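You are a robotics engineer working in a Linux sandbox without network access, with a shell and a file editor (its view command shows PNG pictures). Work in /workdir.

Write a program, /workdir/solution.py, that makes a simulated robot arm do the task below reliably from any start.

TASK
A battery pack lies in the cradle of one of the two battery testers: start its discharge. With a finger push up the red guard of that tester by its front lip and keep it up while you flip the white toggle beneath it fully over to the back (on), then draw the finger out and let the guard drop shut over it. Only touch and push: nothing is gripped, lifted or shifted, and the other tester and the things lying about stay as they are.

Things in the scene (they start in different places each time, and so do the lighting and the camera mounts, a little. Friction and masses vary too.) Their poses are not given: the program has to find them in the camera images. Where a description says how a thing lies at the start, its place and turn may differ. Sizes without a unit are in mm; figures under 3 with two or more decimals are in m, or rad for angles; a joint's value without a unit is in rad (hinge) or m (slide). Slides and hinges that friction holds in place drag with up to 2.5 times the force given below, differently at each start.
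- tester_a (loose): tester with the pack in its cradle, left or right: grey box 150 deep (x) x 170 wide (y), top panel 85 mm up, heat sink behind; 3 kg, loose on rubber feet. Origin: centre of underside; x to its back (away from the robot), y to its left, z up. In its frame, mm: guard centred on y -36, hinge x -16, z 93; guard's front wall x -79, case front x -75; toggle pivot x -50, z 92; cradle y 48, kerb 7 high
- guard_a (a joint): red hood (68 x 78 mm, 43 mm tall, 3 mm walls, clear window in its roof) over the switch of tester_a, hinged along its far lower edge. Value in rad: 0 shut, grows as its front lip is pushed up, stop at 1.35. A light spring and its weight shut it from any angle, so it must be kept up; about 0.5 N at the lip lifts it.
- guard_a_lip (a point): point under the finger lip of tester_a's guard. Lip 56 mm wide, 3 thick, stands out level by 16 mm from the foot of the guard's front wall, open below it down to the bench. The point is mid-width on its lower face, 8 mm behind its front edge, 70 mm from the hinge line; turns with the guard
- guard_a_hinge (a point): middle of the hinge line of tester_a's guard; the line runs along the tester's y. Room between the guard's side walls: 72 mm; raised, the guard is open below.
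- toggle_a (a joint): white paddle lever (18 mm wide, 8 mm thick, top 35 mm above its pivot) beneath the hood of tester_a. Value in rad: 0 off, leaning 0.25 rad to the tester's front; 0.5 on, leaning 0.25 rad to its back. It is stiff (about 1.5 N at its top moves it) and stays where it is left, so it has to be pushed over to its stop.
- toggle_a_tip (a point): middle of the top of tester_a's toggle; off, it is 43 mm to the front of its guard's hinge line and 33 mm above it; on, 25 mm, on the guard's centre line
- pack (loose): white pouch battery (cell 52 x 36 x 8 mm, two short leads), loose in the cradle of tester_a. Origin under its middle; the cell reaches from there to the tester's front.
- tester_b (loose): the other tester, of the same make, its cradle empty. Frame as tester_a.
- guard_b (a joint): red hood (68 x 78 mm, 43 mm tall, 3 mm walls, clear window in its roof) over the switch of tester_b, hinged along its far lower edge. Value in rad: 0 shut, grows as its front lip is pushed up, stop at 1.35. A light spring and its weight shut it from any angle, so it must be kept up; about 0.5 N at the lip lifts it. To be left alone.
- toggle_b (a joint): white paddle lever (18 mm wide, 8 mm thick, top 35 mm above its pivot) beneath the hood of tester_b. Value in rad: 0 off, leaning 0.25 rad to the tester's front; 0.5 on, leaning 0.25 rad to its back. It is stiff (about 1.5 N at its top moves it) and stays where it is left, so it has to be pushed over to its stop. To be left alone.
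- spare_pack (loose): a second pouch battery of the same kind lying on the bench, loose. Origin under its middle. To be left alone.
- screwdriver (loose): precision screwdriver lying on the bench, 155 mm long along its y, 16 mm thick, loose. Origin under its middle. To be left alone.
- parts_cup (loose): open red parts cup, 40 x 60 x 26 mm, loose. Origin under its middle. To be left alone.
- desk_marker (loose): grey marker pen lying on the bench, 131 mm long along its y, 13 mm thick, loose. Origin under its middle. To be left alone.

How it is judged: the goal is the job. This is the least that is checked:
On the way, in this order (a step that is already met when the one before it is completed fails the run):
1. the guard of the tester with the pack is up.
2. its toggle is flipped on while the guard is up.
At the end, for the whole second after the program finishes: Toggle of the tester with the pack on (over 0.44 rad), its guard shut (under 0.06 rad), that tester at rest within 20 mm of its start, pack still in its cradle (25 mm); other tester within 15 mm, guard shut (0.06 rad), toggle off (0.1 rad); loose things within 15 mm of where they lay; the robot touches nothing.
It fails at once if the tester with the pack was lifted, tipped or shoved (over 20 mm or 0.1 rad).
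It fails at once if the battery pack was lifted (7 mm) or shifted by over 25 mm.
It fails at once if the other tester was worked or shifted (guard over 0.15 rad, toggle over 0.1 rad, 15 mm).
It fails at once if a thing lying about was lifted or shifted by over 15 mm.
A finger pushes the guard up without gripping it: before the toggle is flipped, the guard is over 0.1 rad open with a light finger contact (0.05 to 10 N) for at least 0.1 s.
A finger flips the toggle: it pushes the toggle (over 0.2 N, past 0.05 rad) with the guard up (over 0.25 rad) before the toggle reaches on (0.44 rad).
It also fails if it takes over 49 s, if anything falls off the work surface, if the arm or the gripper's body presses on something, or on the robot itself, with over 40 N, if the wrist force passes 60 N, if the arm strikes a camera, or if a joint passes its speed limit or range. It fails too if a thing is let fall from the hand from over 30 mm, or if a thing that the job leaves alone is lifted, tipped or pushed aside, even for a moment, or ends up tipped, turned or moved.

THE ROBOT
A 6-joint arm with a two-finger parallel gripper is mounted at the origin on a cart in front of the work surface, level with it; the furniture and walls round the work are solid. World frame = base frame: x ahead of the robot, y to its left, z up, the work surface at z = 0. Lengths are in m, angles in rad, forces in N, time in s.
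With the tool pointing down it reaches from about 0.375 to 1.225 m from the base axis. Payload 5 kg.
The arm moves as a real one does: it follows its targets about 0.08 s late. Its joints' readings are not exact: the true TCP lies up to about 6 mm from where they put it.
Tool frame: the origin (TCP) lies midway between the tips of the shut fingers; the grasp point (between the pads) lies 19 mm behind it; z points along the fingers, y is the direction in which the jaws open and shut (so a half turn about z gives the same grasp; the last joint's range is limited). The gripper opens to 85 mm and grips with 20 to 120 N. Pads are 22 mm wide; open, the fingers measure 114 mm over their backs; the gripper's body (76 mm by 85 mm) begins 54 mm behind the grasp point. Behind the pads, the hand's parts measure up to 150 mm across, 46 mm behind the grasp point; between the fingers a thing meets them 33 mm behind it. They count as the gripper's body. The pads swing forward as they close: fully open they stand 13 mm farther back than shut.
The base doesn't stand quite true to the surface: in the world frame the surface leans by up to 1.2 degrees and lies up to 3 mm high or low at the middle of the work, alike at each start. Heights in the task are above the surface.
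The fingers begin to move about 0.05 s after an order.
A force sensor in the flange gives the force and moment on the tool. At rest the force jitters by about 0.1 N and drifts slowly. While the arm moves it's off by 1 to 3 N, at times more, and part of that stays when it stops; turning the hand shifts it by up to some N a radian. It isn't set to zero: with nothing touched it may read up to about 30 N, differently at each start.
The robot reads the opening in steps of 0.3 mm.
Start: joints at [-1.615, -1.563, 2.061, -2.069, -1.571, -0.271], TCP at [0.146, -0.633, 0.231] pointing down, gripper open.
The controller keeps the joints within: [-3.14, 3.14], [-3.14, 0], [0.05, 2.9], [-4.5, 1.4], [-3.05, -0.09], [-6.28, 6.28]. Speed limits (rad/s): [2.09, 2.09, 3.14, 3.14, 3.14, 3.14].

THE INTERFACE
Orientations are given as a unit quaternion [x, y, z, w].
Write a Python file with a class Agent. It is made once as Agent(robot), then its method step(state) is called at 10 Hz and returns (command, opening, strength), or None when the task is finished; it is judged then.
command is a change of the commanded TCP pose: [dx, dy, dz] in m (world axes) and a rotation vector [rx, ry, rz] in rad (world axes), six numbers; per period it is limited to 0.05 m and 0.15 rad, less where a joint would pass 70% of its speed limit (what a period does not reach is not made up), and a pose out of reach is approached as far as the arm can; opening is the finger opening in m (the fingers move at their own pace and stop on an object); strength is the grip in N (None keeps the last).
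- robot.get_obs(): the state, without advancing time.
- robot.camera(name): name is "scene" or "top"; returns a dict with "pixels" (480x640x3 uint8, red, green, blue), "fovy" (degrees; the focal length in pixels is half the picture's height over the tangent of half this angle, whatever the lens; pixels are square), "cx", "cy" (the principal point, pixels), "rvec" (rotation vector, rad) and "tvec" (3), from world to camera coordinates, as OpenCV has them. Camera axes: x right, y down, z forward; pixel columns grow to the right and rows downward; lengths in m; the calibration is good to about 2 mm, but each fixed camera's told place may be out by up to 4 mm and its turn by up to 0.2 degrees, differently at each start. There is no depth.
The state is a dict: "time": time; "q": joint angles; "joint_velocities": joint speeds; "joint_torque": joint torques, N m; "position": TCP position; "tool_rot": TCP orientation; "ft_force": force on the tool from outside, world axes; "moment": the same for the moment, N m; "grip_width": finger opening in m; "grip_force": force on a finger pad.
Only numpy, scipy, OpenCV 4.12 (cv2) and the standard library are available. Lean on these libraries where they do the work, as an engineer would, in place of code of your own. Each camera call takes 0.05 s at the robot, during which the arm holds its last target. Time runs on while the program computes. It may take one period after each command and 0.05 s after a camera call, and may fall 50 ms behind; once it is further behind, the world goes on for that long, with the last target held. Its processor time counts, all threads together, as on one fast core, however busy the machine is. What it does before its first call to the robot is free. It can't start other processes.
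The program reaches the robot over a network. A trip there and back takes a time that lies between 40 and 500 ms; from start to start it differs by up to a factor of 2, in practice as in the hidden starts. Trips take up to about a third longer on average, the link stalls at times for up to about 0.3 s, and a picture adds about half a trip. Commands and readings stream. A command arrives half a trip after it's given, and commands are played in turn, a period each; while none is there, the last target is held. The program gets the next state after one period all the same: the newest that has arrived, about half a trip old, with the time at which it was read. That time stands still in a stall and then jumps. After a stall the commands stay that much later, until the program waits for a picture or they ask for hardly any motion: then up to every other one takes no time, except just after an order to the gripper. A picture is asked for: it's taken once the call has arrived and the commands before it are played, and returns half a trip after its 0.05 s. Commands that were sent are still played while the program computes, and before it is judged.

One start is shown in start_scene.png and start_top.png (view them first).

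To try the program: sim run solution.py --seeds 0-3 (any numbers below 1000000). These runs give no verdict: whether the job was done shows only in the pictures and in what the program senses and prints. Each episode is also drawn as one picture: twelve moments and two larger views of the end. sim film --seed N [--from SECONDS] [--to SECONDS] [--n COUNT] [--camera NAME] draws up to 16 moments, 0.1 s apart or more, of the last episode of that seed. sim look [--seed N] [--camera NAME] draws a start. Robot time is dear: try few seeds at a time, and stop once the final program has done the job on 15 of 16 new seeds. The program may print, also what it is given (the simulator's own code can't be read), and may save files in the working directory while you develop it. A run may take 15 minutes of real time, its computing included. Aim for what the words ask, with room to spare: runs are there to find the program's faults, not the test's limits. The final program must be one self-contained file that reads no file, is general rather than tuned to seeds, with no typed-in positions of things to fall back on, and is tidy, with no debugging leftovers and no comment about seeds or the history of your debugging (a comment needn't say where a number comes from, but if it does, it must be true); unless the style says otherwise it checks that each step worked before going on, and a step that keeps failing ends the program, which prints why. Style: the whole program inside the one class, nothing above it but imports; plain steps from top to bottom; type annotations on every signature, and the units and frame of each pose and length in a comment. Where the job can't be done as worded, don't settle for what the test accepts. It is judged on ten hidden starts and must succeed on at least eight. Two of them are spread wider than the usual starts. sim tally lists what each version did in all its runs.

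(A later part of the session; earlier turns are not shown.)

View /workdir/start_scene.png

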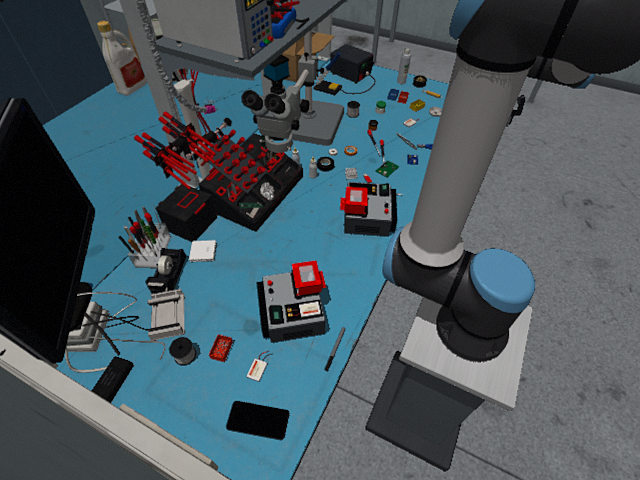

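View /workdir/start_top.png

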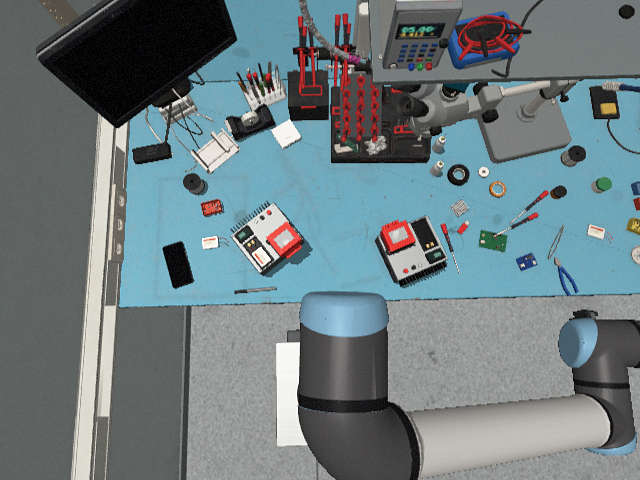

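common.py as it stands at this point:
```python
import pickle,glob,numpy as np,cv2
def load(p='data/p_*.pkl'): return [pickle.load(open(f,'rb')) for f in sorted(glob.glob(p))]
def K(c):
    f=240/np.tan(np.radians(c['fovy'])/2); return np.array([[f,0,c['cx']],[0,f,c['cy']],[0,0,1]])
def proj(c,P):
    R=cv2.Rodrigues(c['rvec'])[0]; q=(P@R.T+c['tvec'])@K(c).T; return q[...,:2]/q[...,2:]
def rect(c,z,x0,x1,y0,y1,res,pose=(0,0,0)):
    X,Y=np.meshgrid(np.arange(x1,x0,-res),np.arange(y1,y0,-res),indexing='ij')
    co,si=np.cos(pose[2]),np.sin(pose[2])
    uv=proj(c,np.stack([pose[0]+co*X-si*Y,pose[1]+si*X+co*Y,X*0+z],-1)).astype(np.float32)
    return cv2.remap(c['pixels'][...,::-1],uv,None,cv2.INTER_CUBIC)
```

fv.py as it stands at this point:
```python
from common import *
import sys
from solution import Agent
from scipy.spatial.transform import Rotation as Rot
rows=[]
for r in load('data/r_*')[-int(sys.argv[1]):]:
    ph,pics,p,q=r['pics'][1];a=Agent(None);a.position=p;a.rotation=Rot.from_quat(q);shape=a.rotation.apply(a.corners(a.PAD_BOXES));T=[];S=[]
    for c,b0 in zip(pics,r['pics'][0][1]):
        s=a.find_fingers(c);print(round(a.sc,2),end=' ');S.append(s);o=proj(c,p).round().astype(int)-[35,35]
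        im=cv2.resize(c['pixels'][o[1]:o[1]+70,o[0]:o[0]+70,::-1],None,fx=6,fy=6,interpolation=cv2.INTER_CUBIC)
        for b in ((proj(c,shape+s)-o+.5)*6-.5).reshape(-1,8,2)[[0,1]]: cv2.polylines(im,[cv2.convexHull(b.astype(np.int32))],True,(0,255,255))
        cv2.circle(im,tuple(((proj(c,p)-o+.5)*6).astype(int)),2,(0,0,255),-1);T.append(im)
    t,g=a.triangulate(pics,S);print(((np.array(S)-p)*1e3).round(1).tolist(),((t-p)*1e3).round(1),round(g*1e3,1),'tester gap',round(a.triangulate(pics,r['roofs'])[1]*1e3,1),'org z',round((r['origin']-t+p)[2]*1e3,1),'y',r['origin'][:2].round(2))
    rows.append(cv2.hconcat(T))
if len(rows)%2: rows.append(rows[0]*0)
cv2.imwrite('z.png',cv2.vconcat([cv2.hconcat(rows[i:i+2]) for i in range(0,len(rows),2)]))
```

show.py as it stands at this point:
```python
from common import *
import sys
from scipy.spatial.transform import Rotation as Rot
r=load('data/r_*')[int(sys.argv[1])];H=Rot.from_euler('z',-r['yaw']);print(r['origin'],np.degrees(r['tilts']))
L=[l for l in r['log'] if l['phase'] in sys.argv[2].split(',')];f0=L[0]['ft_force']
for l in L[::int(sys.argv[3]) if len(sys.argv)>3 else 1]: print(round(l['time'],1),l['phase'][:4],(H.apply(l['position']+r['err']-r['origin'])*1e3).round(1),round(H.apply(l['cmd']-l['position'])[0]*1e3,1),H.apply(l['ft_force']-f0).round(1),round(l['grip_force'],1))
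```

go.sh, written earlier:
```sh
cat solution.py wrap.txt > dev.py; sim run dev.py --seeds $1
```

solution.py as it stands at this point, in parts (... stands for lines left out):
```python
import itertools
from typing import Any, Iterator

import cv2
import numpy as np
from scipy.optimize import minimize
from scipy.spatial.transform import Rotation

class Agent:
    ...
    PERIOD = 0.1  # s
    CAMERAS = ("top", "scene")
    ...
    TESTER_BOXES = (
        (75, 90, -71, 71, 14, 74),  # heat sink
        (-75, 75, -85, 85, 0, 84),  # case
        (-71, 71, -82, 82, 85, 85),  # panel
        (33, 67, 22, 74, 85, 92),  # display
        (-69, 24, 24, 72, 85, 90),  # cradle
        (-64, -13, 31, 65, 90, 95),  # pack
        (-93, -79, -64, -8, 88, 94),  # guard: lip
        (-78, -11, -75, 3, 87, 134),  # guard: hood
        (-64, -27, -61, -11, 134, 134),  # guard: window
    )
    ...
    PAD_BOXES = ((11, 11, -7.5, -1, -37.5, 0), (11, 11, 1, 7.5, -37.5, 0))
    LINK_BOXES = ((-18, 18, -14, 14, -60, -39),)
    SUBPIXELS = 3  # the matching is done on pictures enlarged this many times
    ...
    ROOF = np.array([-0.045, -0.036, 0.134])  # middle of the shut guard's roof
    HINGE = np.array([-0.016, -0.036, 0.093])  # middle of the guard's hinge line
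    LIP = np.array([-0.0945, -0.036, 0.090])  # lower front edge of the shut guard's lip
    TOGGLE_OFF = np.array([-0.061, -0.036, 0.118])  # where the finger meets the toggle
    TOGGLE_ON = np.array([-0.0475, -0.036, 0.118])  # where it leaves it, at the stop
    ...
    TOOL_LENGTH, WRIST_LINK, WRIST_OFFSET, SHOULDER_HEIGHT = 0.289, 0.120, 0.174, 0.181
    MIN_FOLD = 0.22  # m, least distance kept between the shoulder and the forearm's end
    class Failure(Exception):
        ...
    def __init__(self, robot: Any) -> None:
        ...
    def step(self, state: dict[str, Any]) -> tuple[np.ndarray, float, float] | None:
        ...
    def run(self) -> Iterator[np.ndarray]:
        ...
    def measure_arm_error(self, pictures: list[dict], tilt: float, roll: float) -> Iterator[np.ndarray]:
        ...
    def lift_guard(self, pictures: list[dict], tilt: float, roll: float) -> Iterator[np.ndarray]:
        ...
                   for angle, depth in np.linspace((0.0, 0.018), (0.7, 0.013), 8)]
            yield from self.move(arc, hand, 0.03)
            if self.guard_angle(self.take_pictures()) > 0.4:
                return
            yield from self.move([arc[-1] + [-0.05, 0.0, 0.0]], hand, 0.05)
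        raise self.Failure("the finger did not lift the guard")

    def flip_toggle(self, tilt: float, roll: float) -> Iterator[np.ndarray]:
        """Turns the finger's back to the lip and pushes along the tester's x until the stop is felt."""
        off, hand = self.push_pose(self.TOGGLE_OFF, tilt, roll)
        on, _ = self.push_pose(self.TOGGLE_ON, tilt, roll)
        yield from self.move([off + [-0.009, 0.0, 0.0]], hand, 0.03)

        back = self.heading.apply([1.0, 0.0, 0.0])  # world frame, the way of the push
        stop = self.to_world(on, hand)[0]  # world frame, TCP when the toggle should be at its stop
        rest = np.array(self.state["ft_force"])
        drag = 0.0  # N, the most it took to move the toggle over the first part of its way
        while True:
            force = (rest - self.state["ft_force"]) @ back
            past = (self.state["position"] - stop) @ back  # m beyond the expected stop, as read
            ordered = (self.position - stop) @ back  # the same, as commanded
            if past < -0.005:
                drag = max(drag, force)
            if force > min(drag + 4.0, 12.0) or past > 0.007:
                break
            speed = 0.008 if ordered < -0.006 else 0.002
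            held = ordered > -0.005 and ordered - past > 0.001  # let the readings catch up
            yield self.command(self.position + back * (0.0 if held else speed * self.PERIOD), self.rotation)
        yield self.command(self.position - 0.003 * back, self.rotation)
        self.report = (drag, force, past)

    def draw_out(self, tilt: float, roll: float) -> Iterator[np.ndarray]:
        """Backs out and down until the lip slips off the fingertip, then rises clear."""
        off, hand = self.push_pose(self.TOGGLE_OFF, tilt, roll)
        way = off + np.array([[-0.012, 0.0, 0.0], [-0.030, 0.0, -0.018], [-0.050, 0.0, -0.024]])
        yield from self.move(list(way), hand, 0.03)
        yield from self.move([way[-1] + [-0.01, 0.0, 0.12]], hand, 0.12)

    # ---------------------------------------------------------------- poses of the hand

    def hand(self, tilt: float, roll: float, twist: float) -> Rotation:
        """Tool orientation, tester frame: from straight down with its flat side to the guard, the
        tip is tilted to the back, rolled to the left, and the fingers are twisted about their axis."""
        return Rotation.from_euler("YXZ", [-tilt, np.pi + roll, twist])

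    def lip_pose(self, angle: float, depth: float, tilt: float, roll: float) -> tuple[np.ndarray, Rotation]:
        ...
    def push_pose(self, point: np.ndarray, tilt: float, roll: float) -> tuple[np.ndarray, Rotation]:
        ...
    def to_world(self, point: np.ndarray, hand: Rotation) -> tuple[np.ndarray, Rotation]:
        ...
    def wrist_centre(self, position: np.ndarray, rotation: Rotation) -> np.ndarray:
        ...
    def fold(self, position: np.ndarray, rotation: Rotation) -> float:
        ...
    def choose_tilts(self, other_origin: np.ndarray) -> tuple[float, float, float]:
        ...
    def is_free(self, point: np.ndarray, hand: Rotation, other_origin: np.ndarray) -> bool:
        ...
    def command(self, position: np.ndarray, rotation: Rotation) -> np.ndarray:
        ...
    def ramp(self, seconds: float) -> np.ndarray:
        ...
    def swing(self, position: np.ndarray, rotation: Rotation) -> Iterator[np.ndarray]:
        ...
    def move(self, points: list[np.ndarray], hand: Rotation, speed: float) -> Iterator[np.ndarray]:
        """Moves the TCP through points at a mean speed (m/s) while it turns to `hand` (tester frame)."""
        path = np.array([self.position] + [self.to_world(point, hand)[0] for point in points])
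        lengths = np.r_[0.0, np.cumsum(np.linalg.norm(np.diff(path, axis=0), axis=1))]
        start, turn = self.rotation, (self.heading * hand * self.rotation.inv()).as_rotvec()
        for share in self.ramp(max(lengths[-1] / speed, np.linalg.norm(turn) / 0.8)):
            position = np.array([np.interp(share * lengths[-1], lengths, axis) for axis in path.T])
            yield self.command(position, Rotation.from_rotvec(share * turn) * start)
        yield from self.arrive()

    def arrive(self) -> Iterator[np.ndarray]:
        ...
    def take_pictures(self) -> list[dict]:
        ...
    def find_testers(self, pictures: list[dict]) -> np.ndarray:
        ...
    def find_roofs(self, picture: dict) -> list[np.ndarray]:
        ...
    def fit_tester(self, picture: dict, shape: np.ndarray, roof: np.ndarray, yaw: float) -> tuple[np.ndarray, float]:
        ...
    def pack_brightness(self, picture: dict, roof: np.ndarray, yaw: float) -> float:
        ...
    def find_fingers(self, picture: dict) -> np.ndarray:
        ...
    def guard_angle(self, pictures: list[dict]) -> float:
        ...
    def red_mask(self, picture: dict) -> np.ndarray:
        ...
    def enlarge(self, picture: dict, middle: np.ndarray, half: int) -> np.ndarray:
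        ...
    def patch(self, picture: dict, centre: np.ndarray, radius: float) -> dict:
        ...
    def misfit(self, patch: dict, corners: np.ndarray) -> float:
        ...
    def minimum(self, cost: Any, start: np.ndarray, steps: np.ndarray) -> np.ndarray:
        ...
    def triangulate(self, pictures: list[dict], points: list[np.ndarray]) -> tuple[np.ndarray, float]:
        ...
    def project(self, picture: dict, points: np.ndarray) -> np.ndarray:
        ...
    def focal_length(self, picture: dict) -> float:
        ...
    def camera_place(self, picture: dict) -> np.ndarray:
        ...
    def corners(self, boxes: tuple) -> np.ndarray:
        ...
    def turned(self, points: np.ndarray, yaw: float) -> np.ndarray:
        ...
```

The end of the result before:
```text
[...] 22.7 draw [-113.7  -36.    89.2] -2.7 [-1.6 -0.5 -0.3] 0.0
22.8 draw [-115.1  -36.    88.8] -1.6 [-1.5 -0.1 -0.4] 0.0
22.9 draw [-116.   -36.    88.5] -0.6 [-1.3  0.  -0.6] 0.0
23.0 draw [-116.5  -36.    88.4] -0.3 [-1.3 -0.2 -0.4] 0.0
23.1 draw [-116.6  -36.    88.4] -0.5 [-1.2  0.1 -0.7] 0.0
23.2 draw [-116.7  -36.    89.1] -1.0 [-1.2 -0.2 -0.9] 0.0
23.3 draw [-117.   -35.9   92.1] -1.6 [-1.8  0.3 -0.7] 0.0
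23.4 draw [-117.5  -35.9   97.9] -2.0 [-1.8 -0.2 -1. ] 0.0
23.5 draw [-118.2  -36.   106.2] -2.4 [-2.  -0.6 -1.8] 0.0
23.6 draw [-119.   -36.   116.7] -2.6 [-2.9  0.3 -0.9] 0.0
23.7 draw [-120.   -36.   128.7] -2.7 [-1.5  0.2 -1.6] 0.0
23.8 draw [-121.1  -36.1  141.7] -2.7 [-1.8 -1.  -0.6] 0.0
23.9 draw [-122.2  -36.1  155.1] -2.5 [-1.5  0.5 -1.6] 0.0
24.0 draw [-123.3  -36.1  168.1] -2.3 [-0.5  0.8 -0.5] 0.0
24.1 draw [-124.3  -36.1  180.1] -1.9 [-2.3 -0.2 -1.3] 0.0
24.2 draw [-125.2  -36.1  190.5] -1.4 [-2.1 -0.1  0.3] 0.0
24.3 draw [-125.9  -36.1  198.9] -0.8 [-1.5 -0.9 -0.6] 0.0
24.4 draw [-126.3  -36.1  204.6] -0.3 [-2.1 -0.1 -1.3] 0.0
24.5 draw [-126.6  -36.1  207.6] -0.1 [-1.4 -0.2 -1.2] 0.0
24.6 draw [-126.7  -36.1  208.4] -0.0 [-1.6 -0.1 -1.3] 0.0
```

```bash
cd /workdir; sim film --seed 1 --from 9.5 --to 23.5 --n 16 --camera scene; cat > pv.py <<'E'
from common import *
import sys
rows=[]
for r in load('data/r_*')[-int(sys.argv[1]):]:
    T=[]
    for i in (0,1):
      for ph,pics,p,q in [r['pics'][0]]+r['pics'][2:][-2:]:
        c=pics[i];o=proj(c,r['roofs'][i]).round().astype(int)-[36,36]
        T.append(cv2.resize(c['pixels'][o[1]:o[1]+72,o[0]:o[0]+72,::-1],None,fx=4,fy=4,interpolation=cv2.INTER_CUBIC))
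    T+=[T[0]*0]*(6-len(T));rows.append(cv2.hconcat(T))
cv2.imwrite('z.png',cv2.vconcat(rows))
E
python3 pv.py 1
```

View /workdir/z.png

```text
picture: /workdir/pics/part_0_1.png
```

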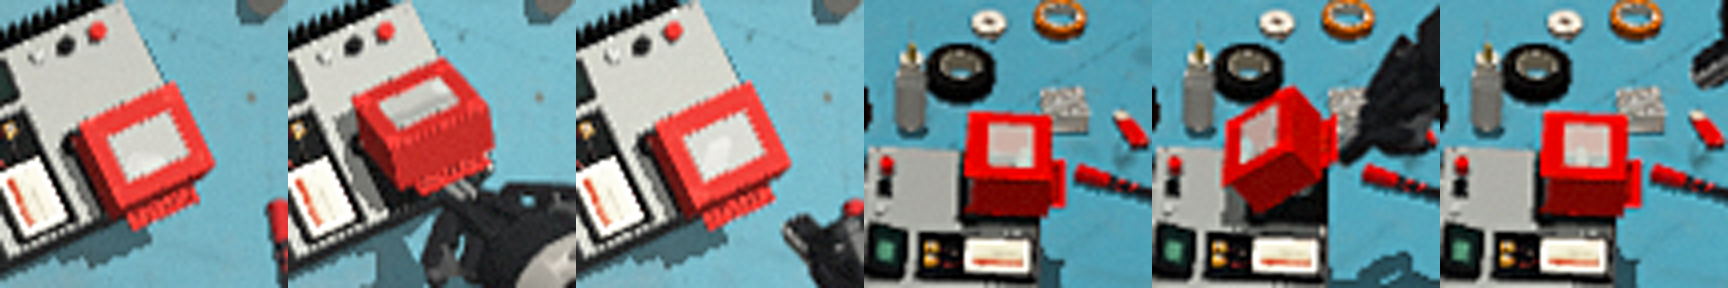

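```bash
cd /workdir; python3 - <<'E'
s=open('solution.py').read()
a=s.index("    def flip_toggle");b=s.index("    def draw_out")
s=s[:a]+'''    def flip_toggle(self, tilt: float, roll: float) -> Iterator[np.ndarray]:
        """Turns the finger's back to the lip and pushes the toggle over; after a miss, once more, lower."""
        for lower in (0.0, 0.004):  # m
            off, hand = self.push_pose(self.TOGGLE_OFF - [0.0, 0.0, lower], tilt, roll)
            on, _ = self.push_pose(self.TOGGLE_ON - [0.0, 0.0, lower], tilt, roll)
            yield from self.move([off + [-0.009, 0.0, 0.0]], hand, 0.03)
            if (yield from self.push_to_stop(self.to_world(on, hand)[0])):
                return
        yield from self.draw_out(tilt, roll)
        raise self.Failure("the toggle's stop was not felt where it should be")

    def push_to_stop(self, stop: np.ndarray) -> Generator[np.ndarray, None, bool]:
        """Pushes along the tester's x until the force rises above the toggle's own drag, then lets go.
        Returns whether that happened with the TCP near `stop` (world frame)."""
        back = self.heading.apply([1.0, 0.0, 0.0])  # world frame, the way of the push
        rest = np.array(self.state["ft_force"])
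        drags = []  # N, readings from the middle of the toggle's way
        while True:
            force = (rest - self.state["ft_force"]) @ back
            past = (self.state["position"] - stop) @ back  # m beyond the expected stop, as read
            ordered = (self.position - stop) @ back  # the same, as commanded
            if -0.009 < past < -0.004:
                drags.append(force)
            blocked = force > (np.median(drags) + 3.5 if past >= -0.004 and drags else 12.0)
            if blocked or past > 0.005:
                break
            # Near the stop the command stays just ahead of the readings, however late they come.
            goal = max(-0.004, min(past + 0.0006, ordered + 0.0002))
            yield self.command(self.position + back * np.clip(goal - ordered, 0.0, 0.0008), self.rotation)
        yield self.command(self.position - 0.003 * back, self.rotation)
        self.report = (np.median(drags), force, past * 1e3)
        return bool(blocked and past >= -0.004)

'''+s[b:]
s=s.replace("import Any, Iterator","import Any, Callable, Generator, Iterator").replace("cost: Any","cost: Callable[[np.ndarray], float]")
s=s.replace('''        start, turn = self.rotation, (self.heading * hand * self.rotation.inv()).as_rotvec()
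        for share in self.ramp(max(lengths[-1] / speed, np.linalg.norm(turn) / 0.8)):
''','''        start, turn = self.rotation, (self.heading * hand * self.rotation.inv()).as_rotvec()
        for share in self.ramp(max(lengths[-1] / speed, np.linalg.norm(turn) / 0.8)):
''')
open('solution.py','w').write(s)
E
sh go.sh 8-11; python3 pv.py 4; cp z.png z2.png; python3 fv.py 4
```

View /workdir/z2.png

View /workdir/z.png

```text
seed 8: ran (35.78 s, 0.2 s of it while the program computed)
  peaks (forces smoothed over 0.04 s; joint_speed as a share of its limit): {'wrist_N': 13.99, 'joint_speed': 0.41}
  printed:
    at [ 0.555  0.221 -0.001] 0.51 tilts [25. 30.  0.]; guard 0.725; guard 0.4; Stopped: the guard did not drop shut
    arm_err [-3.5 -0.7 -1. ] push [0.9732 5.8342 0.5567] q3max 2.76
seed 9: ran (35.36 s, 0.21 s of it while the program computed)
  peaks (forces smoothed over 0.04 s; joint_speed as a share of its limit): {'wrist_N': 10.37, 'joint_speed': 0.36}
  printed:
    at [ 0.524 -0.176 -0.002] 0.14 tilts [38. 45. 10.]; guard 0.725; guard 0.35; Stopped: the guard did not drop shut
    arm_err [-1.2  0.3 -6.5] push [0.9338 5.2053 1.3614] q3max 2.71
seed 10: ran (27.27 s, 0.19 s of it while the program computed)
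  peaks (forces smoothed over 0.04 s; joint_speed as a share of its limit): {'wrist_N': 16.66, 'joint_speed': 0.34}
  printed:
    at [ 0.685  0.176 -0.004] -0.21 tilts [38. 45.  0.]; guard 0.8; guard 0.325; Stopped: the guard did not drop shut
    arm_err [-9.   1.3 -1.8] push [ 8.4542 12.0667  2.3559] q3max 2.65
seed 11: ran (48.31 s, 0.19 s of it while the program computed)
  peaks (forces smoothed over 0.04 s; joint_speed as a share of its limit): {'wrist_N': 10.01, 'joint_speed': 0.36}
  printed:
    at [ 0.528  0.045 -0.001] -0.22 tilts [ 38.  45. -40.]; guard 0.775; Stopped: the toggle's stop was not felt where it should be
    arm_err [-9.7 -1.4 -3.5] push [7.1567 7.0329 5.0876] q3max 2.75
seed 8 drawn, picture: /workdir/pics/film_47_8.png
seed 9 drawn, picture: /workdir/pics/film_47_9.png
seed 10 drawn, picture: /workdir/pics/film_47_10.png
seed 11 drawn, picture: /workdir/pics/film_47_11.png
4 run
0.56 0.91 [[-11.2, 0.5, -2.1], [-5.9, 0.8, -2.8]] [-9.   1.3 -1.8] 4.6 tester gap 0.8 org z -1.9 y [0.69 0.18]
0.92 0.95 [[0.6, 2.7, 0.1], [-6.0, 3.3, -4.7]] [-1.2  0.3 -6.5] 7.3 tester gap 6.0 org z 4.5 y [ 0.52 -0.18]
0.88 0.93 [[-5.2, -1.2, -1.1], [-1.8, -0.3, -0.5]] [-3.5 -0.7 -1. ] 3.6 tester gap 5.0 org z -0.1 y [0.55 0.22]
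0.91 0.93 [[-10.8, -1.9, -2.3], [-9.3, -0.9, -2.6]] [-9.7 -1.4 -3.5] 1.6 tester gap 2.5 org z 2.9 y [0.53 0.05]
```

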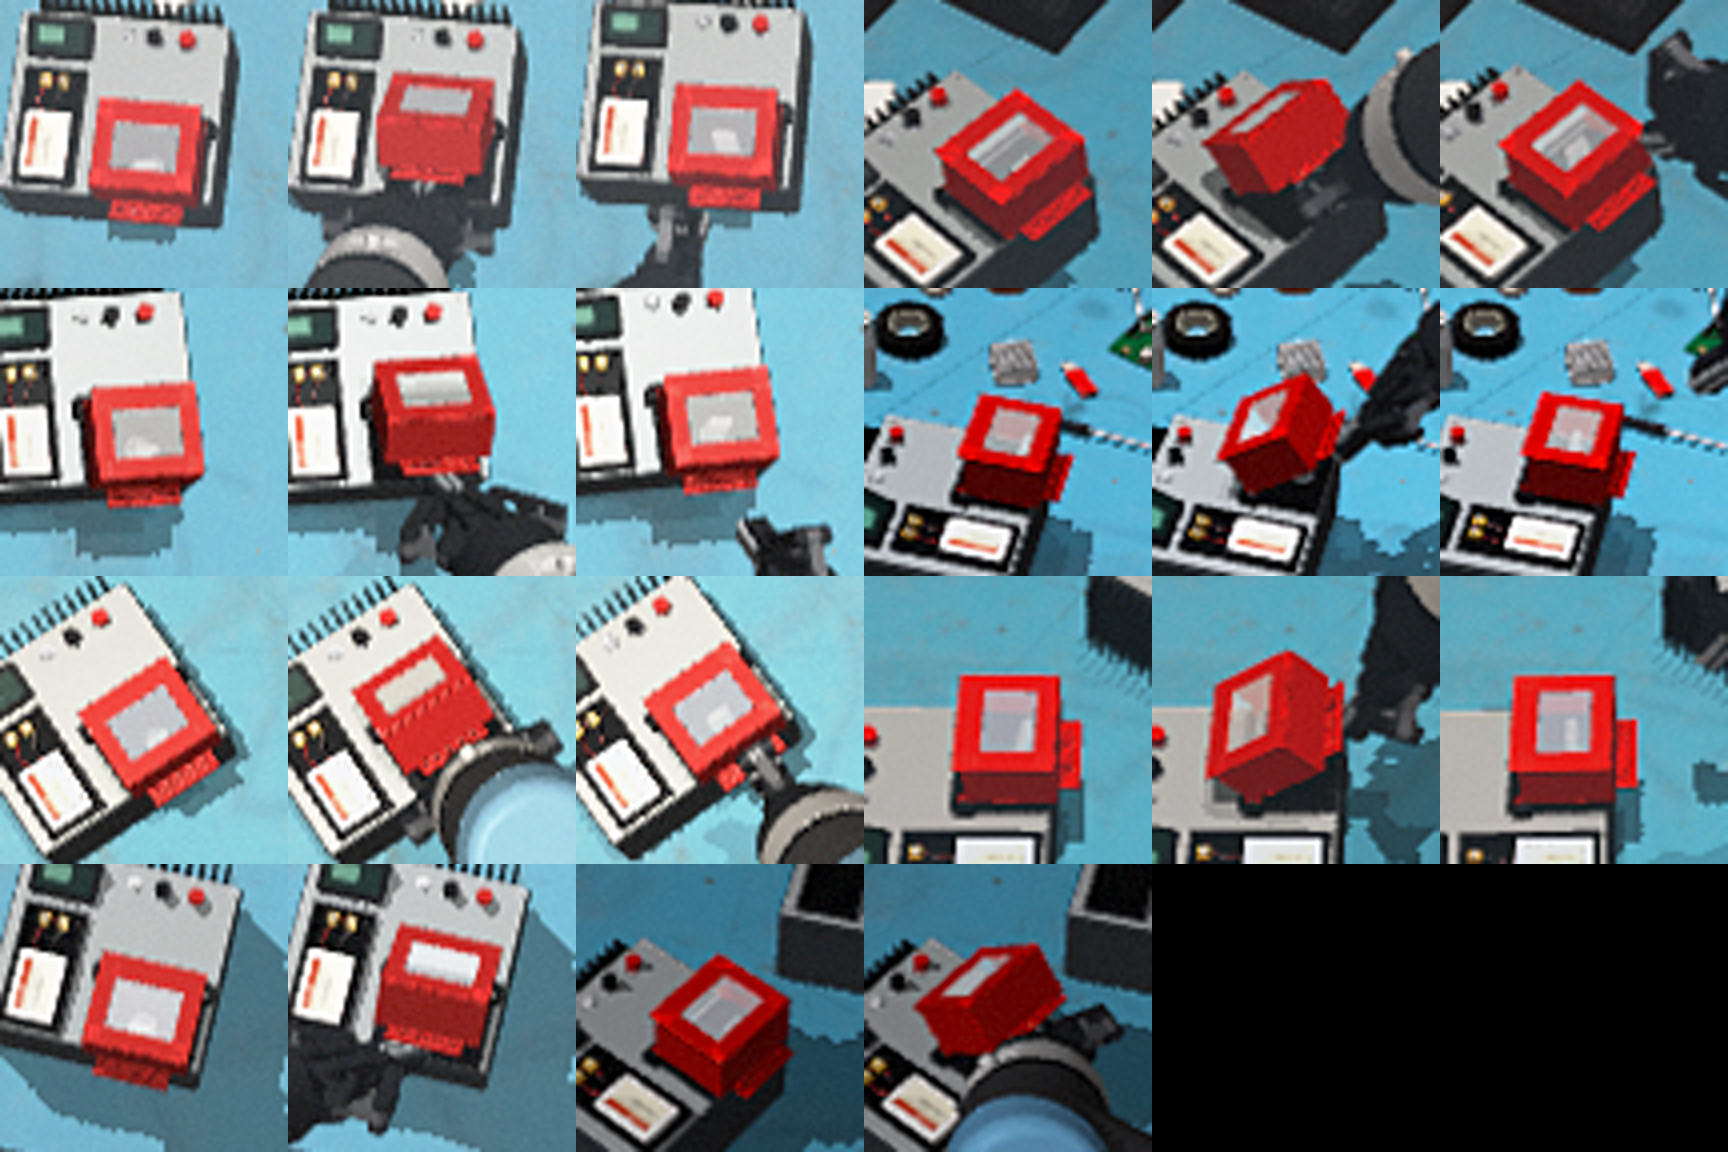

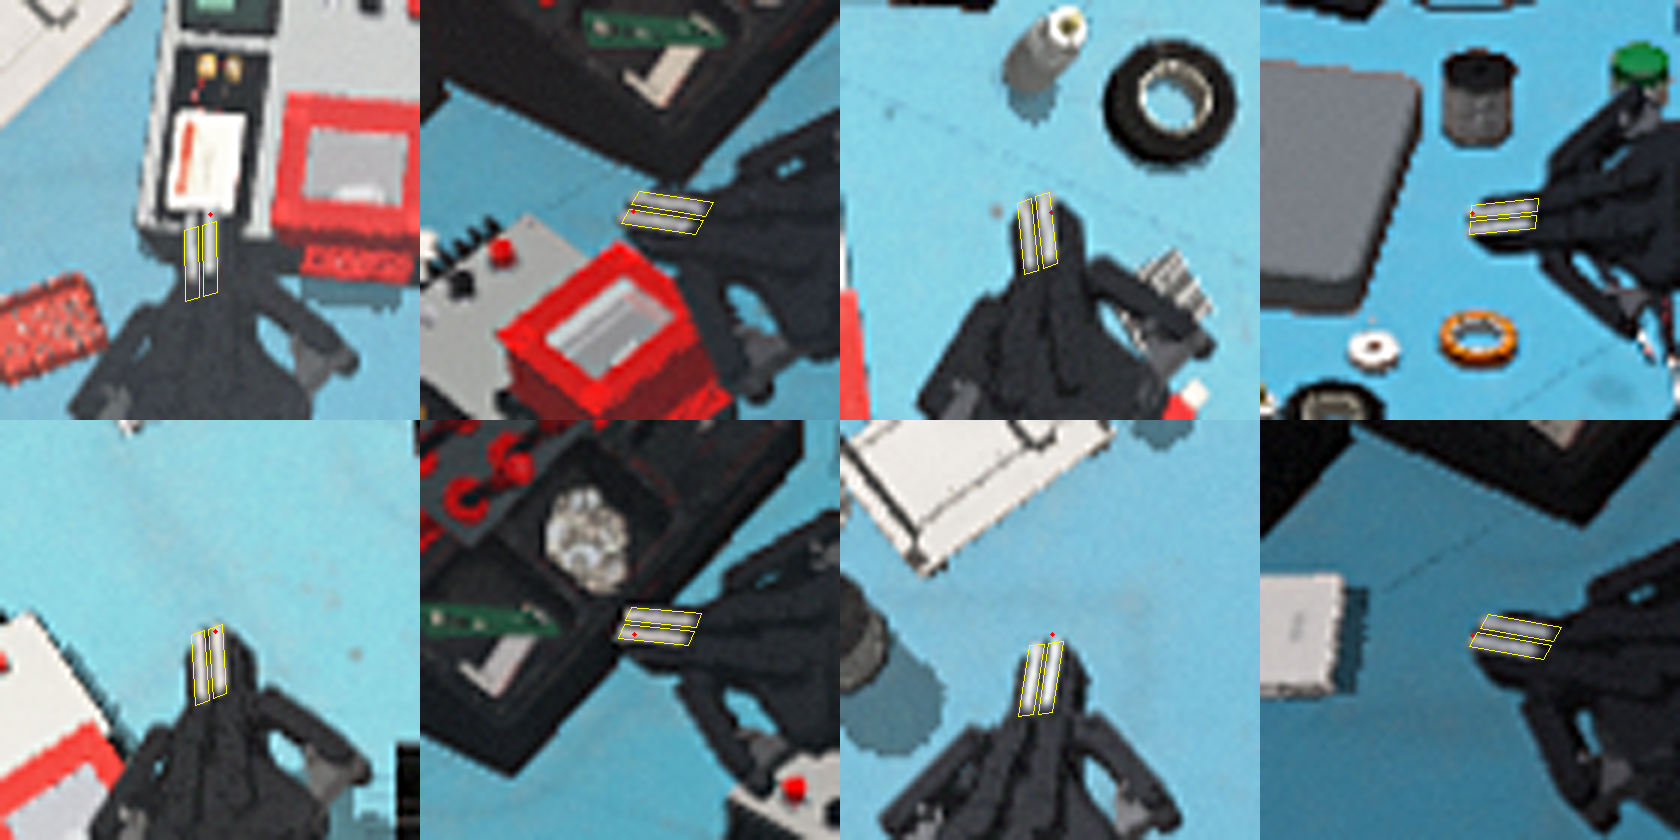

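```bash
cd /workdir; for i in -4 -3 -2 -1; do python3 show.py $i flip_toggle 3; done
```

```text
[ 0.68519735  0.17556176 -0.00376708] [37.5 45.   0. ]
12.4 flip [-78.9 -36.  124.1] 0.1 [0. 0. 0.] 0.2
13.0 flip [-78.8 -36.  124.1] 0.2 [-0.4 -0.   0.3] 0.2
13.3 flip [-78.5 -36.  123.1] 0.4 [-0.2 -0.3 -0.1] 0.2
13.6 flip [-78.1 -36.  121.4] 0.5 [-0.8 -0.1  1.1] 0.2
13.9 flip [-77.5 -36.  119.1] 0.6 [0.2 0.  0.9] 0.2
14.2 flip [-76.8 -36.  116.6] 0.5 [ 1.2 -0.5  0.9] 0.2
14.5 flip [-76.3 -36.  114.5] 0.4 [ 0.2 -0.   1.8] 0.2
14.8 flip [-75.9 -36.  113. ] 0.2 [0.7 1.3 0.3] 0.2
15.1 flip [-75.7 -36.  112.3] 0.1 [1.4 0.6 1.3] 0.2
15.4 flip [-75.3 -36.  112.3] 2.0 [0.7 1.3 1.6] 0.2
15.7 flip [-72.9 -36.  112.3] 2.0 [0.4 1.  1.6] 0.2
16.0 flip [-70.7 -36.  112.3] 2.2 [-4.8  0.5  5.3] 2.6
16.3 flip [-68.3 -36.  112.3] 2.2 [-5.4  0.8  5.8] 2.9
16.6 flip [-65.9 -36.  112.5] 2.2 [-6.7  1.1  7.9] 3.7
16.9 flip [-63.3 -35.9 112.6] 2.1 [-7.6  0.7 11.3] 5.0
17.2 flip [-60.9 -36.  112.7] 2.1 [-7.5 -0.2 10.5] 4.8
17.5 flip [-58.5 -36.  112.7] 1.4 [-6.9 -0.1  9.9] 4.6
17.8 flip [-57.2 -36.  112.6] 0.5 [-7.4 -0.2  9.9] 4.7
18.1 flip [-56.7 -36.  112.6] 0.6 [-7.3 -0.4 10. ] 4.7
18.4 flip [-56.1 -36.  112.6] 0.6 [-7.3 -0.3 10.1] 4.7
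18.7 flip [-55.5 -36.  112.6] 0.6 [-7.4 -0.   9.8] 4.7
19.0 flip [-54.9 -36.  112.6] 0.6 [-7.7 -0.3  9.9] 4.7
19.3 flip [-54.3 -36.  112.6] 0.6 [-7.5 -0.2 10. ] 4.6
19.6 flip [-53.7 -36.  112.6] 0.6 [-7.6 -0.5  9.9] 4.6
19.9 flip [-53.1 -36.  112.6] 0.6 [-7.5 -0.5  9.9] 4.6
20.2 flip [-52.5 -36.  112.6] 0.6 [-7.4 -0.4 10. ] 4.6
20.5 flip [-51.9 -36.  112.6] 0.6 [-7.4 -0.4 10.4] 4.7
20.8 flip [-51.3 -36.  112.7] 0.6 [-8.6 -0.8 11.2] 5.5
21.1 flip [-50.8 -36.  112.7] -2.6 [-11.   -0.9  12.9] 6.7
[ 0.52420776 -0.17574748 -0.0019887 ] [37.5 45.  10. ]
12.6 flip [-78.9 -36.  124.1] 0.1 [0. 0. 0.] 0.2
13.2 flip [-78.8 -36.  124.2] 0.2 [-1.  -0.7  0. ] 0.2
13.5 flip [-78.5 -35.8 123.2] 0.3 [-0.7  1.1 -0.7] 0.2
13.8 flip [-78.1 -35.4 121.5] 0.5 [-1.   0.7  0.3] 0.2
14.1 flip [-77.6 -34.8 119.3] 0.5 [-1.8  1.3  0.7] 0.2
14.4 flip [-77.  -34.3 117. ] 0.5 [-0.7 -0.1 -1.4] 0.2
14.7 flip [-76.5 -33.8 114.8] 0.3 [-2.  -0.7 -1.1] 0.2
15.0 flip [-76.2 -33.4 113.4] 0.2 [-1.2 -0.1 -1.6] 0.2
15.3 flip [-76.  -33.3 112.7] 0.0 [-1.5 -0.8 -1.6] 0.2
15.6 flip [-75.6 -33.3 112.7] 2.0 [-2.4 -0.1 -1.3] 0.3
15.9 flip [-73.2 -33.3 112.7] 2.0 [-2.2 -0.2 -1.4] 0.2
16.2 flip [-70.8 -33.3 112.7] 2.0 [-2.8 -0.1 -1.6] 0.2
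16.5 flip [-68.4 -33.3 112.7] 2.0 [-2.7  0.  -1.4] 0.2
16.8 flip [-66.  -33.3 112.7] 2.0 [-6.2 -0.3  0.6] 1.6
17.1 flip [-63.6 -33.4 112.7] 2.0 [-6.3 -0.3  1.2] 2.0
17.4 flip [-61.2 -33.4 112.8] 2.0 [-6.9 -0.1  2.3] 2.3
17.7 flip [-58.9 -33.6 112.9] 1.4 [-8.9 -1.4  4.7] 3.8
18.0 flip [-57.5 -33.7 112.9] 0.5 [-8.7 -1.1  4.6] 3.8
18.3 flip [-56.9 -33.7 112.9] 0.5 [-8.9 -1.4  4.7] 3.8
18.6 flip [-56.3 -33.7 112.9] 0.5 [-8.6 -1.   4.4] 3.7
18.9 flip [-55.7 -33.7 112.9] 0.5 [-8.7 -1.   4.4] 3.8
19.2 flip [-55.1 -33.7 112.9] 0.5 [-9.  -1.7  4.7] 3.8
19.5 flip [-54.5 -33.7 112.9] 0.5 [-8.5 -1.4  4.5] 3.8
19.8 flip [-53.9 -33.7 112.9] 0.5 [-8.5 -1.3  4.8] 3.8
20.1 flip [-53.3 -33.7 112.9] 0.5 [-8.8 -1.3  4.1] 3.8
20.4 flip [-52.7 -33.7 112.9] 0.5 [-8.7 -1.1  4.4] 3.8
20.7 flip [-52.1 -33.7 112.9] 0.5 [-8.7 -1.3  4.5] 3.8
21.0 flip [-51.5 -33.7 112.9] 0.5 [-8.5 -1.8  4.6] 3.8
21.3 flip [-50.9 -33.7 112.9] 0.5 [-8.7 -1.2  4.2] 3.9
21.6 flip [-50.3 -33.7 113. ] 0.5 [-9.  -1.3  4.7] 4.1
21.9 flip [-49.7 -33.7 113. ] 0.5 [-8.8 -1.1  4.1] 4.0
22.2 flip [-49.1 -33.7 112.9] 0.5 [-8.9 -1.3  4.4] 4.0
22.5 flip [-48.5 -33.7 113. ] -2.7 [-8.9 -1.3  4.3] 4.0
22.8 flip [-51.3 -33.3 112.6] -3.5 [-2.  -0.1 -1.7] 0.2
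23.1 flip [-56.2 -33.2 111.9] -7.4 [-1.5 -0.4 -1.5] 0.2
23.4 flip [-65.  -33.2 110.4] -7.4 [-1.2 -0.3 -1.9] 0.2
23.7 flip [-73.4 -33.3 109.1] -2.6 [-1.2 -0.1 -2. ] 0.2
24.0 flip [-76.  -33.3 108.7] 1.6 [-1.7 -0.7 -2.1] 0.2
24.3 flip [-74.  -33.3 108.7] 2.0 [-2.3 -0.2 -1.5] 0.3
24.6 flip [-71.7 -33.3 108.7] 2.1 [-2.3 -0.6 -2. ] 0.3
24.9 flip [-69.2 -33.3 108.7] 2.0 [-2.6 -0.2 -1.7] 0.3
25.2 flip [-66.9 -33.3 108.7] 2.1 [-2.8 -0.  -1.4] 0.3
25.5 flip [-64.4 -33.3 108.7] 2.0 [-2.5 -0.2 -1.3] 0.3
25.8 flip [-62.1 -33.3 108.7] 2.1 [-2.7 -0.6 -1.6] 0.3
26.1 flip [-59.7 -33.3 108.7] 2.1 [-2.9 -0.4 -1.6] 0.2
26.4 flip [-57.6 -33.3 108.7] 0.4 [-2.8 -0.2 -1.5] 0.2
26.7 flip [-57.1 -33.3 108.7] 0.5 [-2.5 -0.3 -1.6] 0.2
27.0 flip [-56.5 -33.3 108.7] 0.5 [-2.8  0.  -1.3] 0.2
27.3 flip [-55.9 -33.3 108.7] 0.5 [-2.9 -0.2 -1.2] 0.2
27.6 flip [-55.3 -33.3 108.7] 0.5 [-2.8 -0.  -1.4] 0.2
27.9 flip [-54.7 -33.3 108.7] 0.5 [-2.7  0.  -1.7] 0.2
28.2 flip [-54.1 -33.3 108.7] 0.5 [-2.9 -0.1 -1.5] 0.2
28.5 flip [-53.5 -33.3 108.7] 0.5 [-2.7 -0.2 -1.2] 0.2
28.8 flip [-52.9 -33.3 108.7] 0.5 [-2.7 -0.  -1.2] 0.3
29.1 flip [-52.3 -33.3 108.7] 0.5 [-5.3  0.4  0.6] 1.8
[ 0.55465731  0.22064319 -0.00107175] [25. 30.  0.]
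12.7 flip [-82.6 -36.  124.6] 0.2 [0. 0. 0.] 0.1
13.4 flip [-82.4 -36.  124.8] 0.4 [-0.3 -0.7  0.3] 0.3
13.8 flip [-82.1 -36.  124. ] 0.8 [-0.4  0.6  0.6] 0.3
14.1 flip [-81.3 -36.1 122.5] 1.0 [-0.3  1.6 -0. ] 0.3
14.3 flip [-80.3 -36.  120.5] 1.1 [0.8 2.  1.3] 0.3
14.7 flip [-79.2 -36.  118.3] 1.1 [0.7 2.6 0.7] 0.3
14.9 flip [-78.1 -36.  116.3] 0.8 [0.3 4.  1.4] 0.2
15.2 flip [-77.4 -36.  114.8] 0.4 [0.2 4.1 0.4] 0.2
15.6 flip [-77. -36. 114.] 0.1 [0.2 5.  0.8] 0.2
15.8 flip [-76.8 -36.  114. ] 2.3 [-0.8  4.5  0.9] 0.4
16.1 flip [-74.6 -36.  114. ] 2.4 [-0.6  4.9  0.3] 0.3
16.4 flip [-72.2 -36.  114. ] 2.4 [-0.8  5.1  0.5] 0.3
16.8 flip [-69.8 -36.  114. ] 2.5 [-3.5  5.1  3.1] 1.5
17.1 flip [-67.4 -36.  114. ] 2.5 [-3.1  4.9  2.9] 1.5
17.4 flip [-65. -36. 114.] 2.4 [-2.9  5.3  3. ] 1.6
17.6 flip [-62.5 -36.2 114.2] 2.4 [-8.8  4.4  8.9] 5.7
17.9 flip [-60.1 -36.2 114.2] 1.7 [-9.1  3.1  8.2] 5.8
18.2 flip [-58.4 -36.2 114.2] 0.4 [-8.8  3.5  8. ] 5.8
18.6 flip [-58.  -36.2 114.2] 0.6 [-8.4  3.6  8.7] 5.9
18.9 flip [-57.4 -36.2 114.2] 0.6 [-9.6  3.7  9.2] 6.3
19.1 flip [-56.8 -36.2 114.2] 0.6 [-9.5  3.6  8.8] 6.3
19.4 flip [-56.2 -36.2 114.2] 0.6 [-8.7  3.4  8.7] 5.8
19.8 flip [-55.6 -36.2 114.2] 0.6 [-9.6  3.9  9. ] 6.3
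20.1 flip [-55.  -36.2 114.2] 0.6 [-9.2  4.   8.4] 6.0
20.4 flip [-54.4 -36.2 114.2] 0.6 [-9.4  3.5  8.5] 6.1
20.6 flip [-53.8 -36.2 114.2] 0.6 [-10.8   3.7   9.7] 6.8
20.9 flip [-53.2 -36.2 114.2] 0.6 [-8.4  3.5  7.9] 5.5
21.2 flip [-52.6 -36.2 114.2] 0.6 [-10.3   3.5   9.2] 6.5
21.6 flip [-52.  -36.2 114.2] 0.6 [-9.8  3.5  8.7] 6.2
21.9 flip [-51.4 -36.2 114.2] 0.6 [-8.8  3.5  8. ] 5.7
22.1 flip [-50.8 -36.2 114.2] 0.6 [-10.4   3.5   9.3] 6.5
22.4 flip [-50.2 -36.2 114.2] 0.6 [-10.2   3.4   9.1] 6.5
22.8 flip [-49.6 -36.2 114.2] 0.6 [-8.4  3.1  7.8] 5.5
23.1 flip [-49.5 -36.3 114.2] -4.2 [-1.7  3.2  2. ] 1.3
23.4 flip [-53.8 -36.  113.7] -7.4 [ 0.3  5.  -0.3] 0.1
23.6 flip [-61.3 -36.  112.5] -9.4 [0.6 4.9 0.2] 0.1
23.9 flip [-70.7 -36.  111. ] -5.8 [0.1 4.6 0.5] 0.1
24.2 flip [-76.4 -36.  110. ] -0.5 [ 0.3  5.1 -0.3] 0.2
24.6 flip [-76.8 -35.9 109.9] 2.3 [-0.3  4.9  0.1] 0.3
24.9 flip [-74.6 -36.  109.9] 2.5 [-1.3  5.1  0.9] 0.6
25.1 flip [-72.2 -36.  109.9] 2.5 [-0.8  4.9  0.6] 0.5
25.4 flip [-69.8 -36.  109.9] 2.4 [-1.   4.9  0.5] 0.4
25.8 flip [-67.4 -36.  110. ] 2.4 [-1.3  4.9  0.8] 0.4
26.1 flip [-65. -36. 110.] 2.4 [-0.9  5.   0.7] 0.4
26.4 flip [-62.6 -36.  110. ] 2.4 [-0.4  4.8  0.7] 0.4
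26.6 flip [-60.2 -36.  110. ] 1.7 [-0.4  5.   0.6] 0.3
26.9 flip [-58.5 -36.  110. ] 0.4 [-0.7  5.1  0.7] 0.3
27.2 flip [-58.1 -36.  110. ] 0.6 [-0.8  5.3  0.7] 0.3
27.6 flip [-57.5 -36.  110. ] 0.6 [-0.6  5.1  0.8] 0.3
27.9 flip [-56.9 -36.  110. ] 0.6 [-0.6  5.1  0.6] 0.3
28.1 flip [-56.4 -36.  110. ] 0.6 [-0.9  5.3  0.8] 0.3
28.4 flip [-55.8 -36.  110. ] 0.6 [-0.7  5.2  0.7] 0.3
28.8 flip [-55.2 -36.  110. ] 0.6 [-0.9  5.1  0.7] 0.3
29.1 flip [-54.6 -36.  110. ] 0.6 [-0.8  4.8  0.7] 0.3
29.4 flip [-54.1 -36.  110. ] 0.6 [-3.2  5.4  2.9] 1.9
[ 0.52808429  0.04545599 -0.00060189] [ 37.5  45.  -40. ]
13.3 flip [-78.9 -36.  124.1] 0.1 [0. 0. 0.] 0.2
13.9 flip [-78.8 -36.1 124.2] -0.1 [-0.3  0.2  0.2] 0.3
14.2 flip [-79.  -36.8 123.5] -0.2 [-0.6 -0.2  0.3] 0.3
14.5 flip [-79.2 -38.  122.4] -0.2 [ 0.3 -0.7  0.4] 0.2
14.8 flip [-79.5 -39.6 120.9] -0.2 [0.  1.7 0.2] 0.2
15.1 flip [-79.8 -41.3 119.4] -0.2 [0.1 0.8 0.5] 0.2
15.4 flip [-80.2 -42.7 118. ] -0.1 [-0.8  0.8 -1.1] 0.2
15.7 flip [-80.3 -43.6 117.2] 0.0 [-0.   0.6  0.1] 0.2
16.0 flip [-80.4 -43.9 117. ] 0.9 [-0.   0.9 -0.4] 0.2
16.3 flip [-79.2 -43.9 117. ] 2.1 [-0.3  1.4 -0.5] 0.2
16.6 flip [-76.8 -43.9 117. ] 2.1 [-0.8  1.4 -1. ] 0.2
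16.9 flip [-74.4 -43.9 117. ] 2.1 [-0.8  1.3 -0.9] 0.2
17.2 flip [-72.1 -43.9 117. ] 2.1 [-1.8  0.5 -0.5] 0.8
17.5 flip [-69.7 -43.9 117. ] 2.2 [-3.4  1.3  1.2] 1.7
17.8 flip [-67.5 -44.  117.1] 2.4 [-6.8  0.7  5.5] 4.3
18.1 flip [-65.1 -44.1 117.1] 2.4 [-7.5  0.   5.3] 4.4
18.4 flip [-62.7 -44.1 117.1] 0.9 [-7.3 -0.2  5.2] 4.4
18.7 flip [-62.  -44.1 117.1] 0.6 [-7.4  0.4  5.3] 4.4
19.0 flip [-61.6 -44.1 117.1] 0.6 [-7.6  0.5  5.2] 4.4
19.3 flip [-61.2 -44.1 117.1] 0.6 [-7.4  0.5  5.5] 4.4
19.6 flip [-60.9 -44.1 117.1] 0.6 [-7.6  0.4  5.6] 4.4
19.9 flip [-60.5 -44.1 117.1] 0.6 [-7.4  0.2  5.5] 4.4
20.2 flip [-60.1 -44.1 117.1] 0.6 [-7.3  0.6  5.4] 4.4
20.5 flip [-59.8 -44.1 117.1] 0.6 [-7.4  0.2  5.4] 4.4
20.8 flip [-59.4 -44.1 117.1] 0.6 [-7.7  0.2  5.3] 4.4
21.1 flip [-59.  -44.1 117.1] 0.6 [-7.7  0.4  5.5] 4.4
21.4 flip [-58.6 -44.1 117.1] 0.6 [-7.7  0.4  5.6] 4.4
21.7 flip [-58.2 -44.1 117.1] 0.6 [-7.7  0.3  5.3] 4.4
22.0 flip [-57.9 -44.1 117.1] 0.6 [-7.9  0.4  5.3] 4.4
22.3 flip [-57.5 -44.1 117.1] 0.6 [-7.7  0.6  5.5] 4.4
22.6 flip [-57.1 -44.1 117.1] 0.6 [-7.8  0.4  5.5] 4.4
22.9 flip [-56.7 -44.1 117.1] 0.6 [-7.4  0.4  5.7] 4.4
23.2 flip [-56.4 -44.1 117.1] 0.6 [-7.5  0.2  5.4] 4.4
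23.5 flip [-56.  -44.1 117.1] 0.6 [-7.7  0.7  5.6] 4.4
23.8 flip [-55.6 -44.1 117.1] 0.6 [-7.7  0.6  5.3] 4.4
24.1 flip [-55.2 -44.1 117.1] 0.6 [-7.5  0.5  5.3] 4.4
24.4 flip [-54.9 -44.1 117.1] 0.6 [-7.6  0.6  5.5] 4.4
24.7 flip [-54.5 -44.1 117.1] 0.6 [-8.   0.1  5.5] 4.4
25.0 flip [-54.1 -44.1 117.1] 0.6 [-7.7  0.2  5.3] 4.4
25.3 flip [-53.7 -44.1 117.1] 0.6 [-7.8 -0.1  5.2] 4.4
25.6 flip [-53.3 -44.1 117.1] 0.6 [-7.7  0.1  5.3] 4.4
25.9 flip [-53.  -44.1 117.1] 0.6 [-7.5  0.1  5.6] 4.4
26.2 flip [-52.6 -44.1 117.1] -3.1 [-7.7 -0.1  5.7] 4.4
26.5 flip [-56.2 -43.9 116.8] -5.3 [ 0.4  0.8 -0.9] 0.2
26.8 flip [-62.6 -43.9 115.8] -8.5 [ 0.8  0.9 -0.8] 0.2
27.1 flip [-72.1 -43.9 114.3] -6.6 [ 0.4  0.8 -0.7] 0.2
27.4 flip [-79.1 -43.9 113.2] -1.3 [ 0.5  1.1 -1. ] 0.2
27.7 flip [-80.1 -43.9 113. ] 2.1 [-0.2  0.7 -0.9] 0.4
28.0 flip [-78.  -44.1 112.9] 2.5 [-6.6  0.3  1.8] 2.8
28.3 flip [-75.6 -44.1 112.9] 2.5 [-7.1 -0.3  2.5] 2.9
28.6 flip [-73.2 -44.1 112.9] 2.5 [-7.4  0.2  1.9] 2.9
28.9 flip [-70.8 -44.1 112.9] 2.5 [-6.4 -0.2  2.1] 2.9
29.2 flip [-68.4 -44.1 112.9] 2.5 [-6.9 -0.3  2.2] 2.9
29.5 flip [-66.  -44.1 112.9] 2.5 [-6.6 -0.8  2.4] 2.9
29.8 flip [-63.6 -44.1 112.9] 1.8 [-6.7 -0.3  2.3] 2.9
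30.1 flip [-62.2 -44.1 112.9] 0.6 [-6.8 -0.3  2.1] 2.9
30.4 flip [-62.  -44.1 112.9] 0.6 [-7.3 -0.3  2.2] 3.0
30.7 flip [-61.7 -44.1 112.9] 0.6 [-7.3 -0.2  2.4] 3.1
31.0 flip [-61.5 -44.1 112.9] 0.6 [-7.1 -0.2  2.4] 3.1
31.3 flip [-61.3 -44.1 112.9] 0.6 [-7.3 -0.4  2.5] 3.1
31.6 flip [-61.1 -44.1 112.9] 0.6 [-7.3 -0.1  2.4] 3.2
31.9 flip [-60.8 -44.1 112.9] 0.6 [-7.  -0.2  2.3] 3.2
32.2 flip [-60.6 -44.1 112.9] 0.6 [-7.  -0.3  2.3] 3.2
32.5 flip [-60.4 -44.1 112.9] 0.6 [-7.3 -0.5  2.1] 3.2
32.8 flip [-60.1 -44.1 112.9] 0.6 [-7.1 -0.6  2.3] 3.2
33.1 flip [-59.9 -44.1 112.9] 0.6 [-7.3 -0.4  2.5] 3.2
33.4 flip [-59.7 -44.1 112.9] 0.6 [-7.  -0.6  2.2] 3.1
33.7 flip [-59.4 -44.1 112.9] 0.6 [-6.9 -0.6  2.4] 3.1
34.0 flip [-59.2 -44.1 112.9] 0.6 [-6.9 -0.6  2.4] 3.1
34.3 flip [-59.  -44.1 112.9] 0.6 [-7.  -0.4  2.5] 3.2
34.6 flip [-58.8 -44.1 112.9] 0.6 [-7.1 -0.6  2.3] 3.2
34.9 flip [-58.5 -44.1 112.9] 0.6 [-6.9 -0.5  2.4] 3.2
35.2 flip [-58.3 -44.1 112.9] 0.6 [-7.1 -0.1  2.5] 3.2
35.5 flip [-58.1 -44.1 112.9] 0.6 [-6.9 -0.3  2.3] 3.2
35.8 flip [-57.8 -44.1 112.9] 0.6 [-7.  -0.2  2.5] 3.2
36.1 flip [-57.6 -44.1 112.9] 0.6 [-7.1 -0.4  2.4] 3.2
36.4 flip [-57.4 -44.1 112.9] 0.6 [-7.1 -0.4  2. ] 3.1
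36.7 flip [-57.1 -44.1 112.9] 0.6 [-7.2 -0.3  2.2] 3.1
37.0 flip [-56.9 -44.1 112.9] 0.6 [-7.1 -0.5  2.1] 3.1
37.3 flip [-56.7 -44.1 112.9] 0.6 [-7.3 -0.4  2.1] 3.1
37.6 flip [-56.4 -44.1 112.9] 0.6 [-6.9 -0.2  2.1] 3.1
37.9 flip [-56.2 -44.1 112.9] 0.6 [-7.2 -0.3  2.1] 3.2
38.2 flip [-56.  -44.1 112.9] 0.6 [-7.3 -0.4  1.9] 3.2
38.5 flip [-55.7 -44.1 112.9] 0.6 [-7.2 -0.2  2. ] 3.2
38.8 flip [-55.5 -44.1 112.9] 0.6 [-7.3 -0.2  2.1] 3.2
39.1 flip [-55.3 -44.1 112.9] 0.6 [-7.2 -0.4  2.3] 3.2
39.4 flip [-55.  -44.1 112.9] 0.6 [-7.3 -0.2  2.2] 3.2
39.7 flip [-54.8 -44.1 112.9] 0.6 [-7.5 -0.4  2.3] 3.1
40.0 flip [-54.6 -44.1 112.9] 0.6 [-7.3 -0.3  2.3] 3.1
40.3 flip [-54.3 -44.1 112.9] 0.6 [-7.4 -0.4  2. ] 3.1
40.6 flip [-54.1 -44.1 112.9] 0.6 [-7.2 -0.2  2.1] 3.2
40.9 flip [-53.9 -44.1 112.9] 0.6 [-7.2 -0.4  2.1] 3.2
41.2 flip [-53.6 -44.1 112.9] 0.6 [-7.4 -0.5  2.2] 3.2
41.5 flip [-53.4 -44.1 112.9] 0.6 [-7.2 -0.5  2.2] 3.2
41.8 flip [-53.2 -44.1 112.9] 0.6 [-7.1 -0.4  2. ] 3.2
42.1 flip [-52.9 -44.1 112.9] 0.6 [-7.4 -0.3  2.1] 3.2
42.4 flip [-52.7 -44.1 112.9] -2.8 [-7.1 -0.3  2.4] 3.2
42.7 flip [-55.8 -43.9 113.1] -3.1 [-0.   1.  -0.9] 0.1
43.0 flip [-59.7 -43.9 113.6] -6.4 [ 0.1  1.1 -0.5] 0.0
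43.3 flip [-67.2 -43.9 114.7] -9.0 [ 0.8  1.  -0.3] 0.0
43.6 flip [-77.5 -43.9 116.2] -9.2 [-0.   0.2 -0.7] 0.0
43.9 flip [-87.7 -43.9 112.6] -7.8 [-0.   0.7 -0.6] 0.0
44.2 flip [-96.5 -43.9 103.8] -8.1 [ 0.4  1.1 -0. ] 0.0
44.5 flip [-105.7  -43.9   97.7] -7.8 [ 0.1  1.1 -0.3] 0.0
44.8 flip [-114.3  -43.9   95.1] -5.0 [ 0.8  0.9 -1.2] 0.0
45.1 flip [-119.7  -43.9   93.5] -1.6 [ 0.5  0.9 -0.8] 0.0
45.4 flip [-121.3  -43.9   93. ] -0.5 [ 0.3  0.6 -1. ] 0.0
45.7 flip [-122.   -43.9  101.4] -2.1 [ 0.2 -0.  -1.6] 0.0
46.0 flip [-124.4  -43.8  131.3] -3.0 [ 0.6  1.8 -1. ] 0.0
46.3 flip [-127.7  -43.8  170.6] -2.6 [ 0.6  0.1 -0.4] 0.0
46.6 flip [-130.4  -43.8  202.3] -1.0 [ 1.   1.5 -0.4] 0.0
46.9 flip [-131.3  -43.8  213. ] -0.0 [-0.2  1.2 -0.5] 0.0
```

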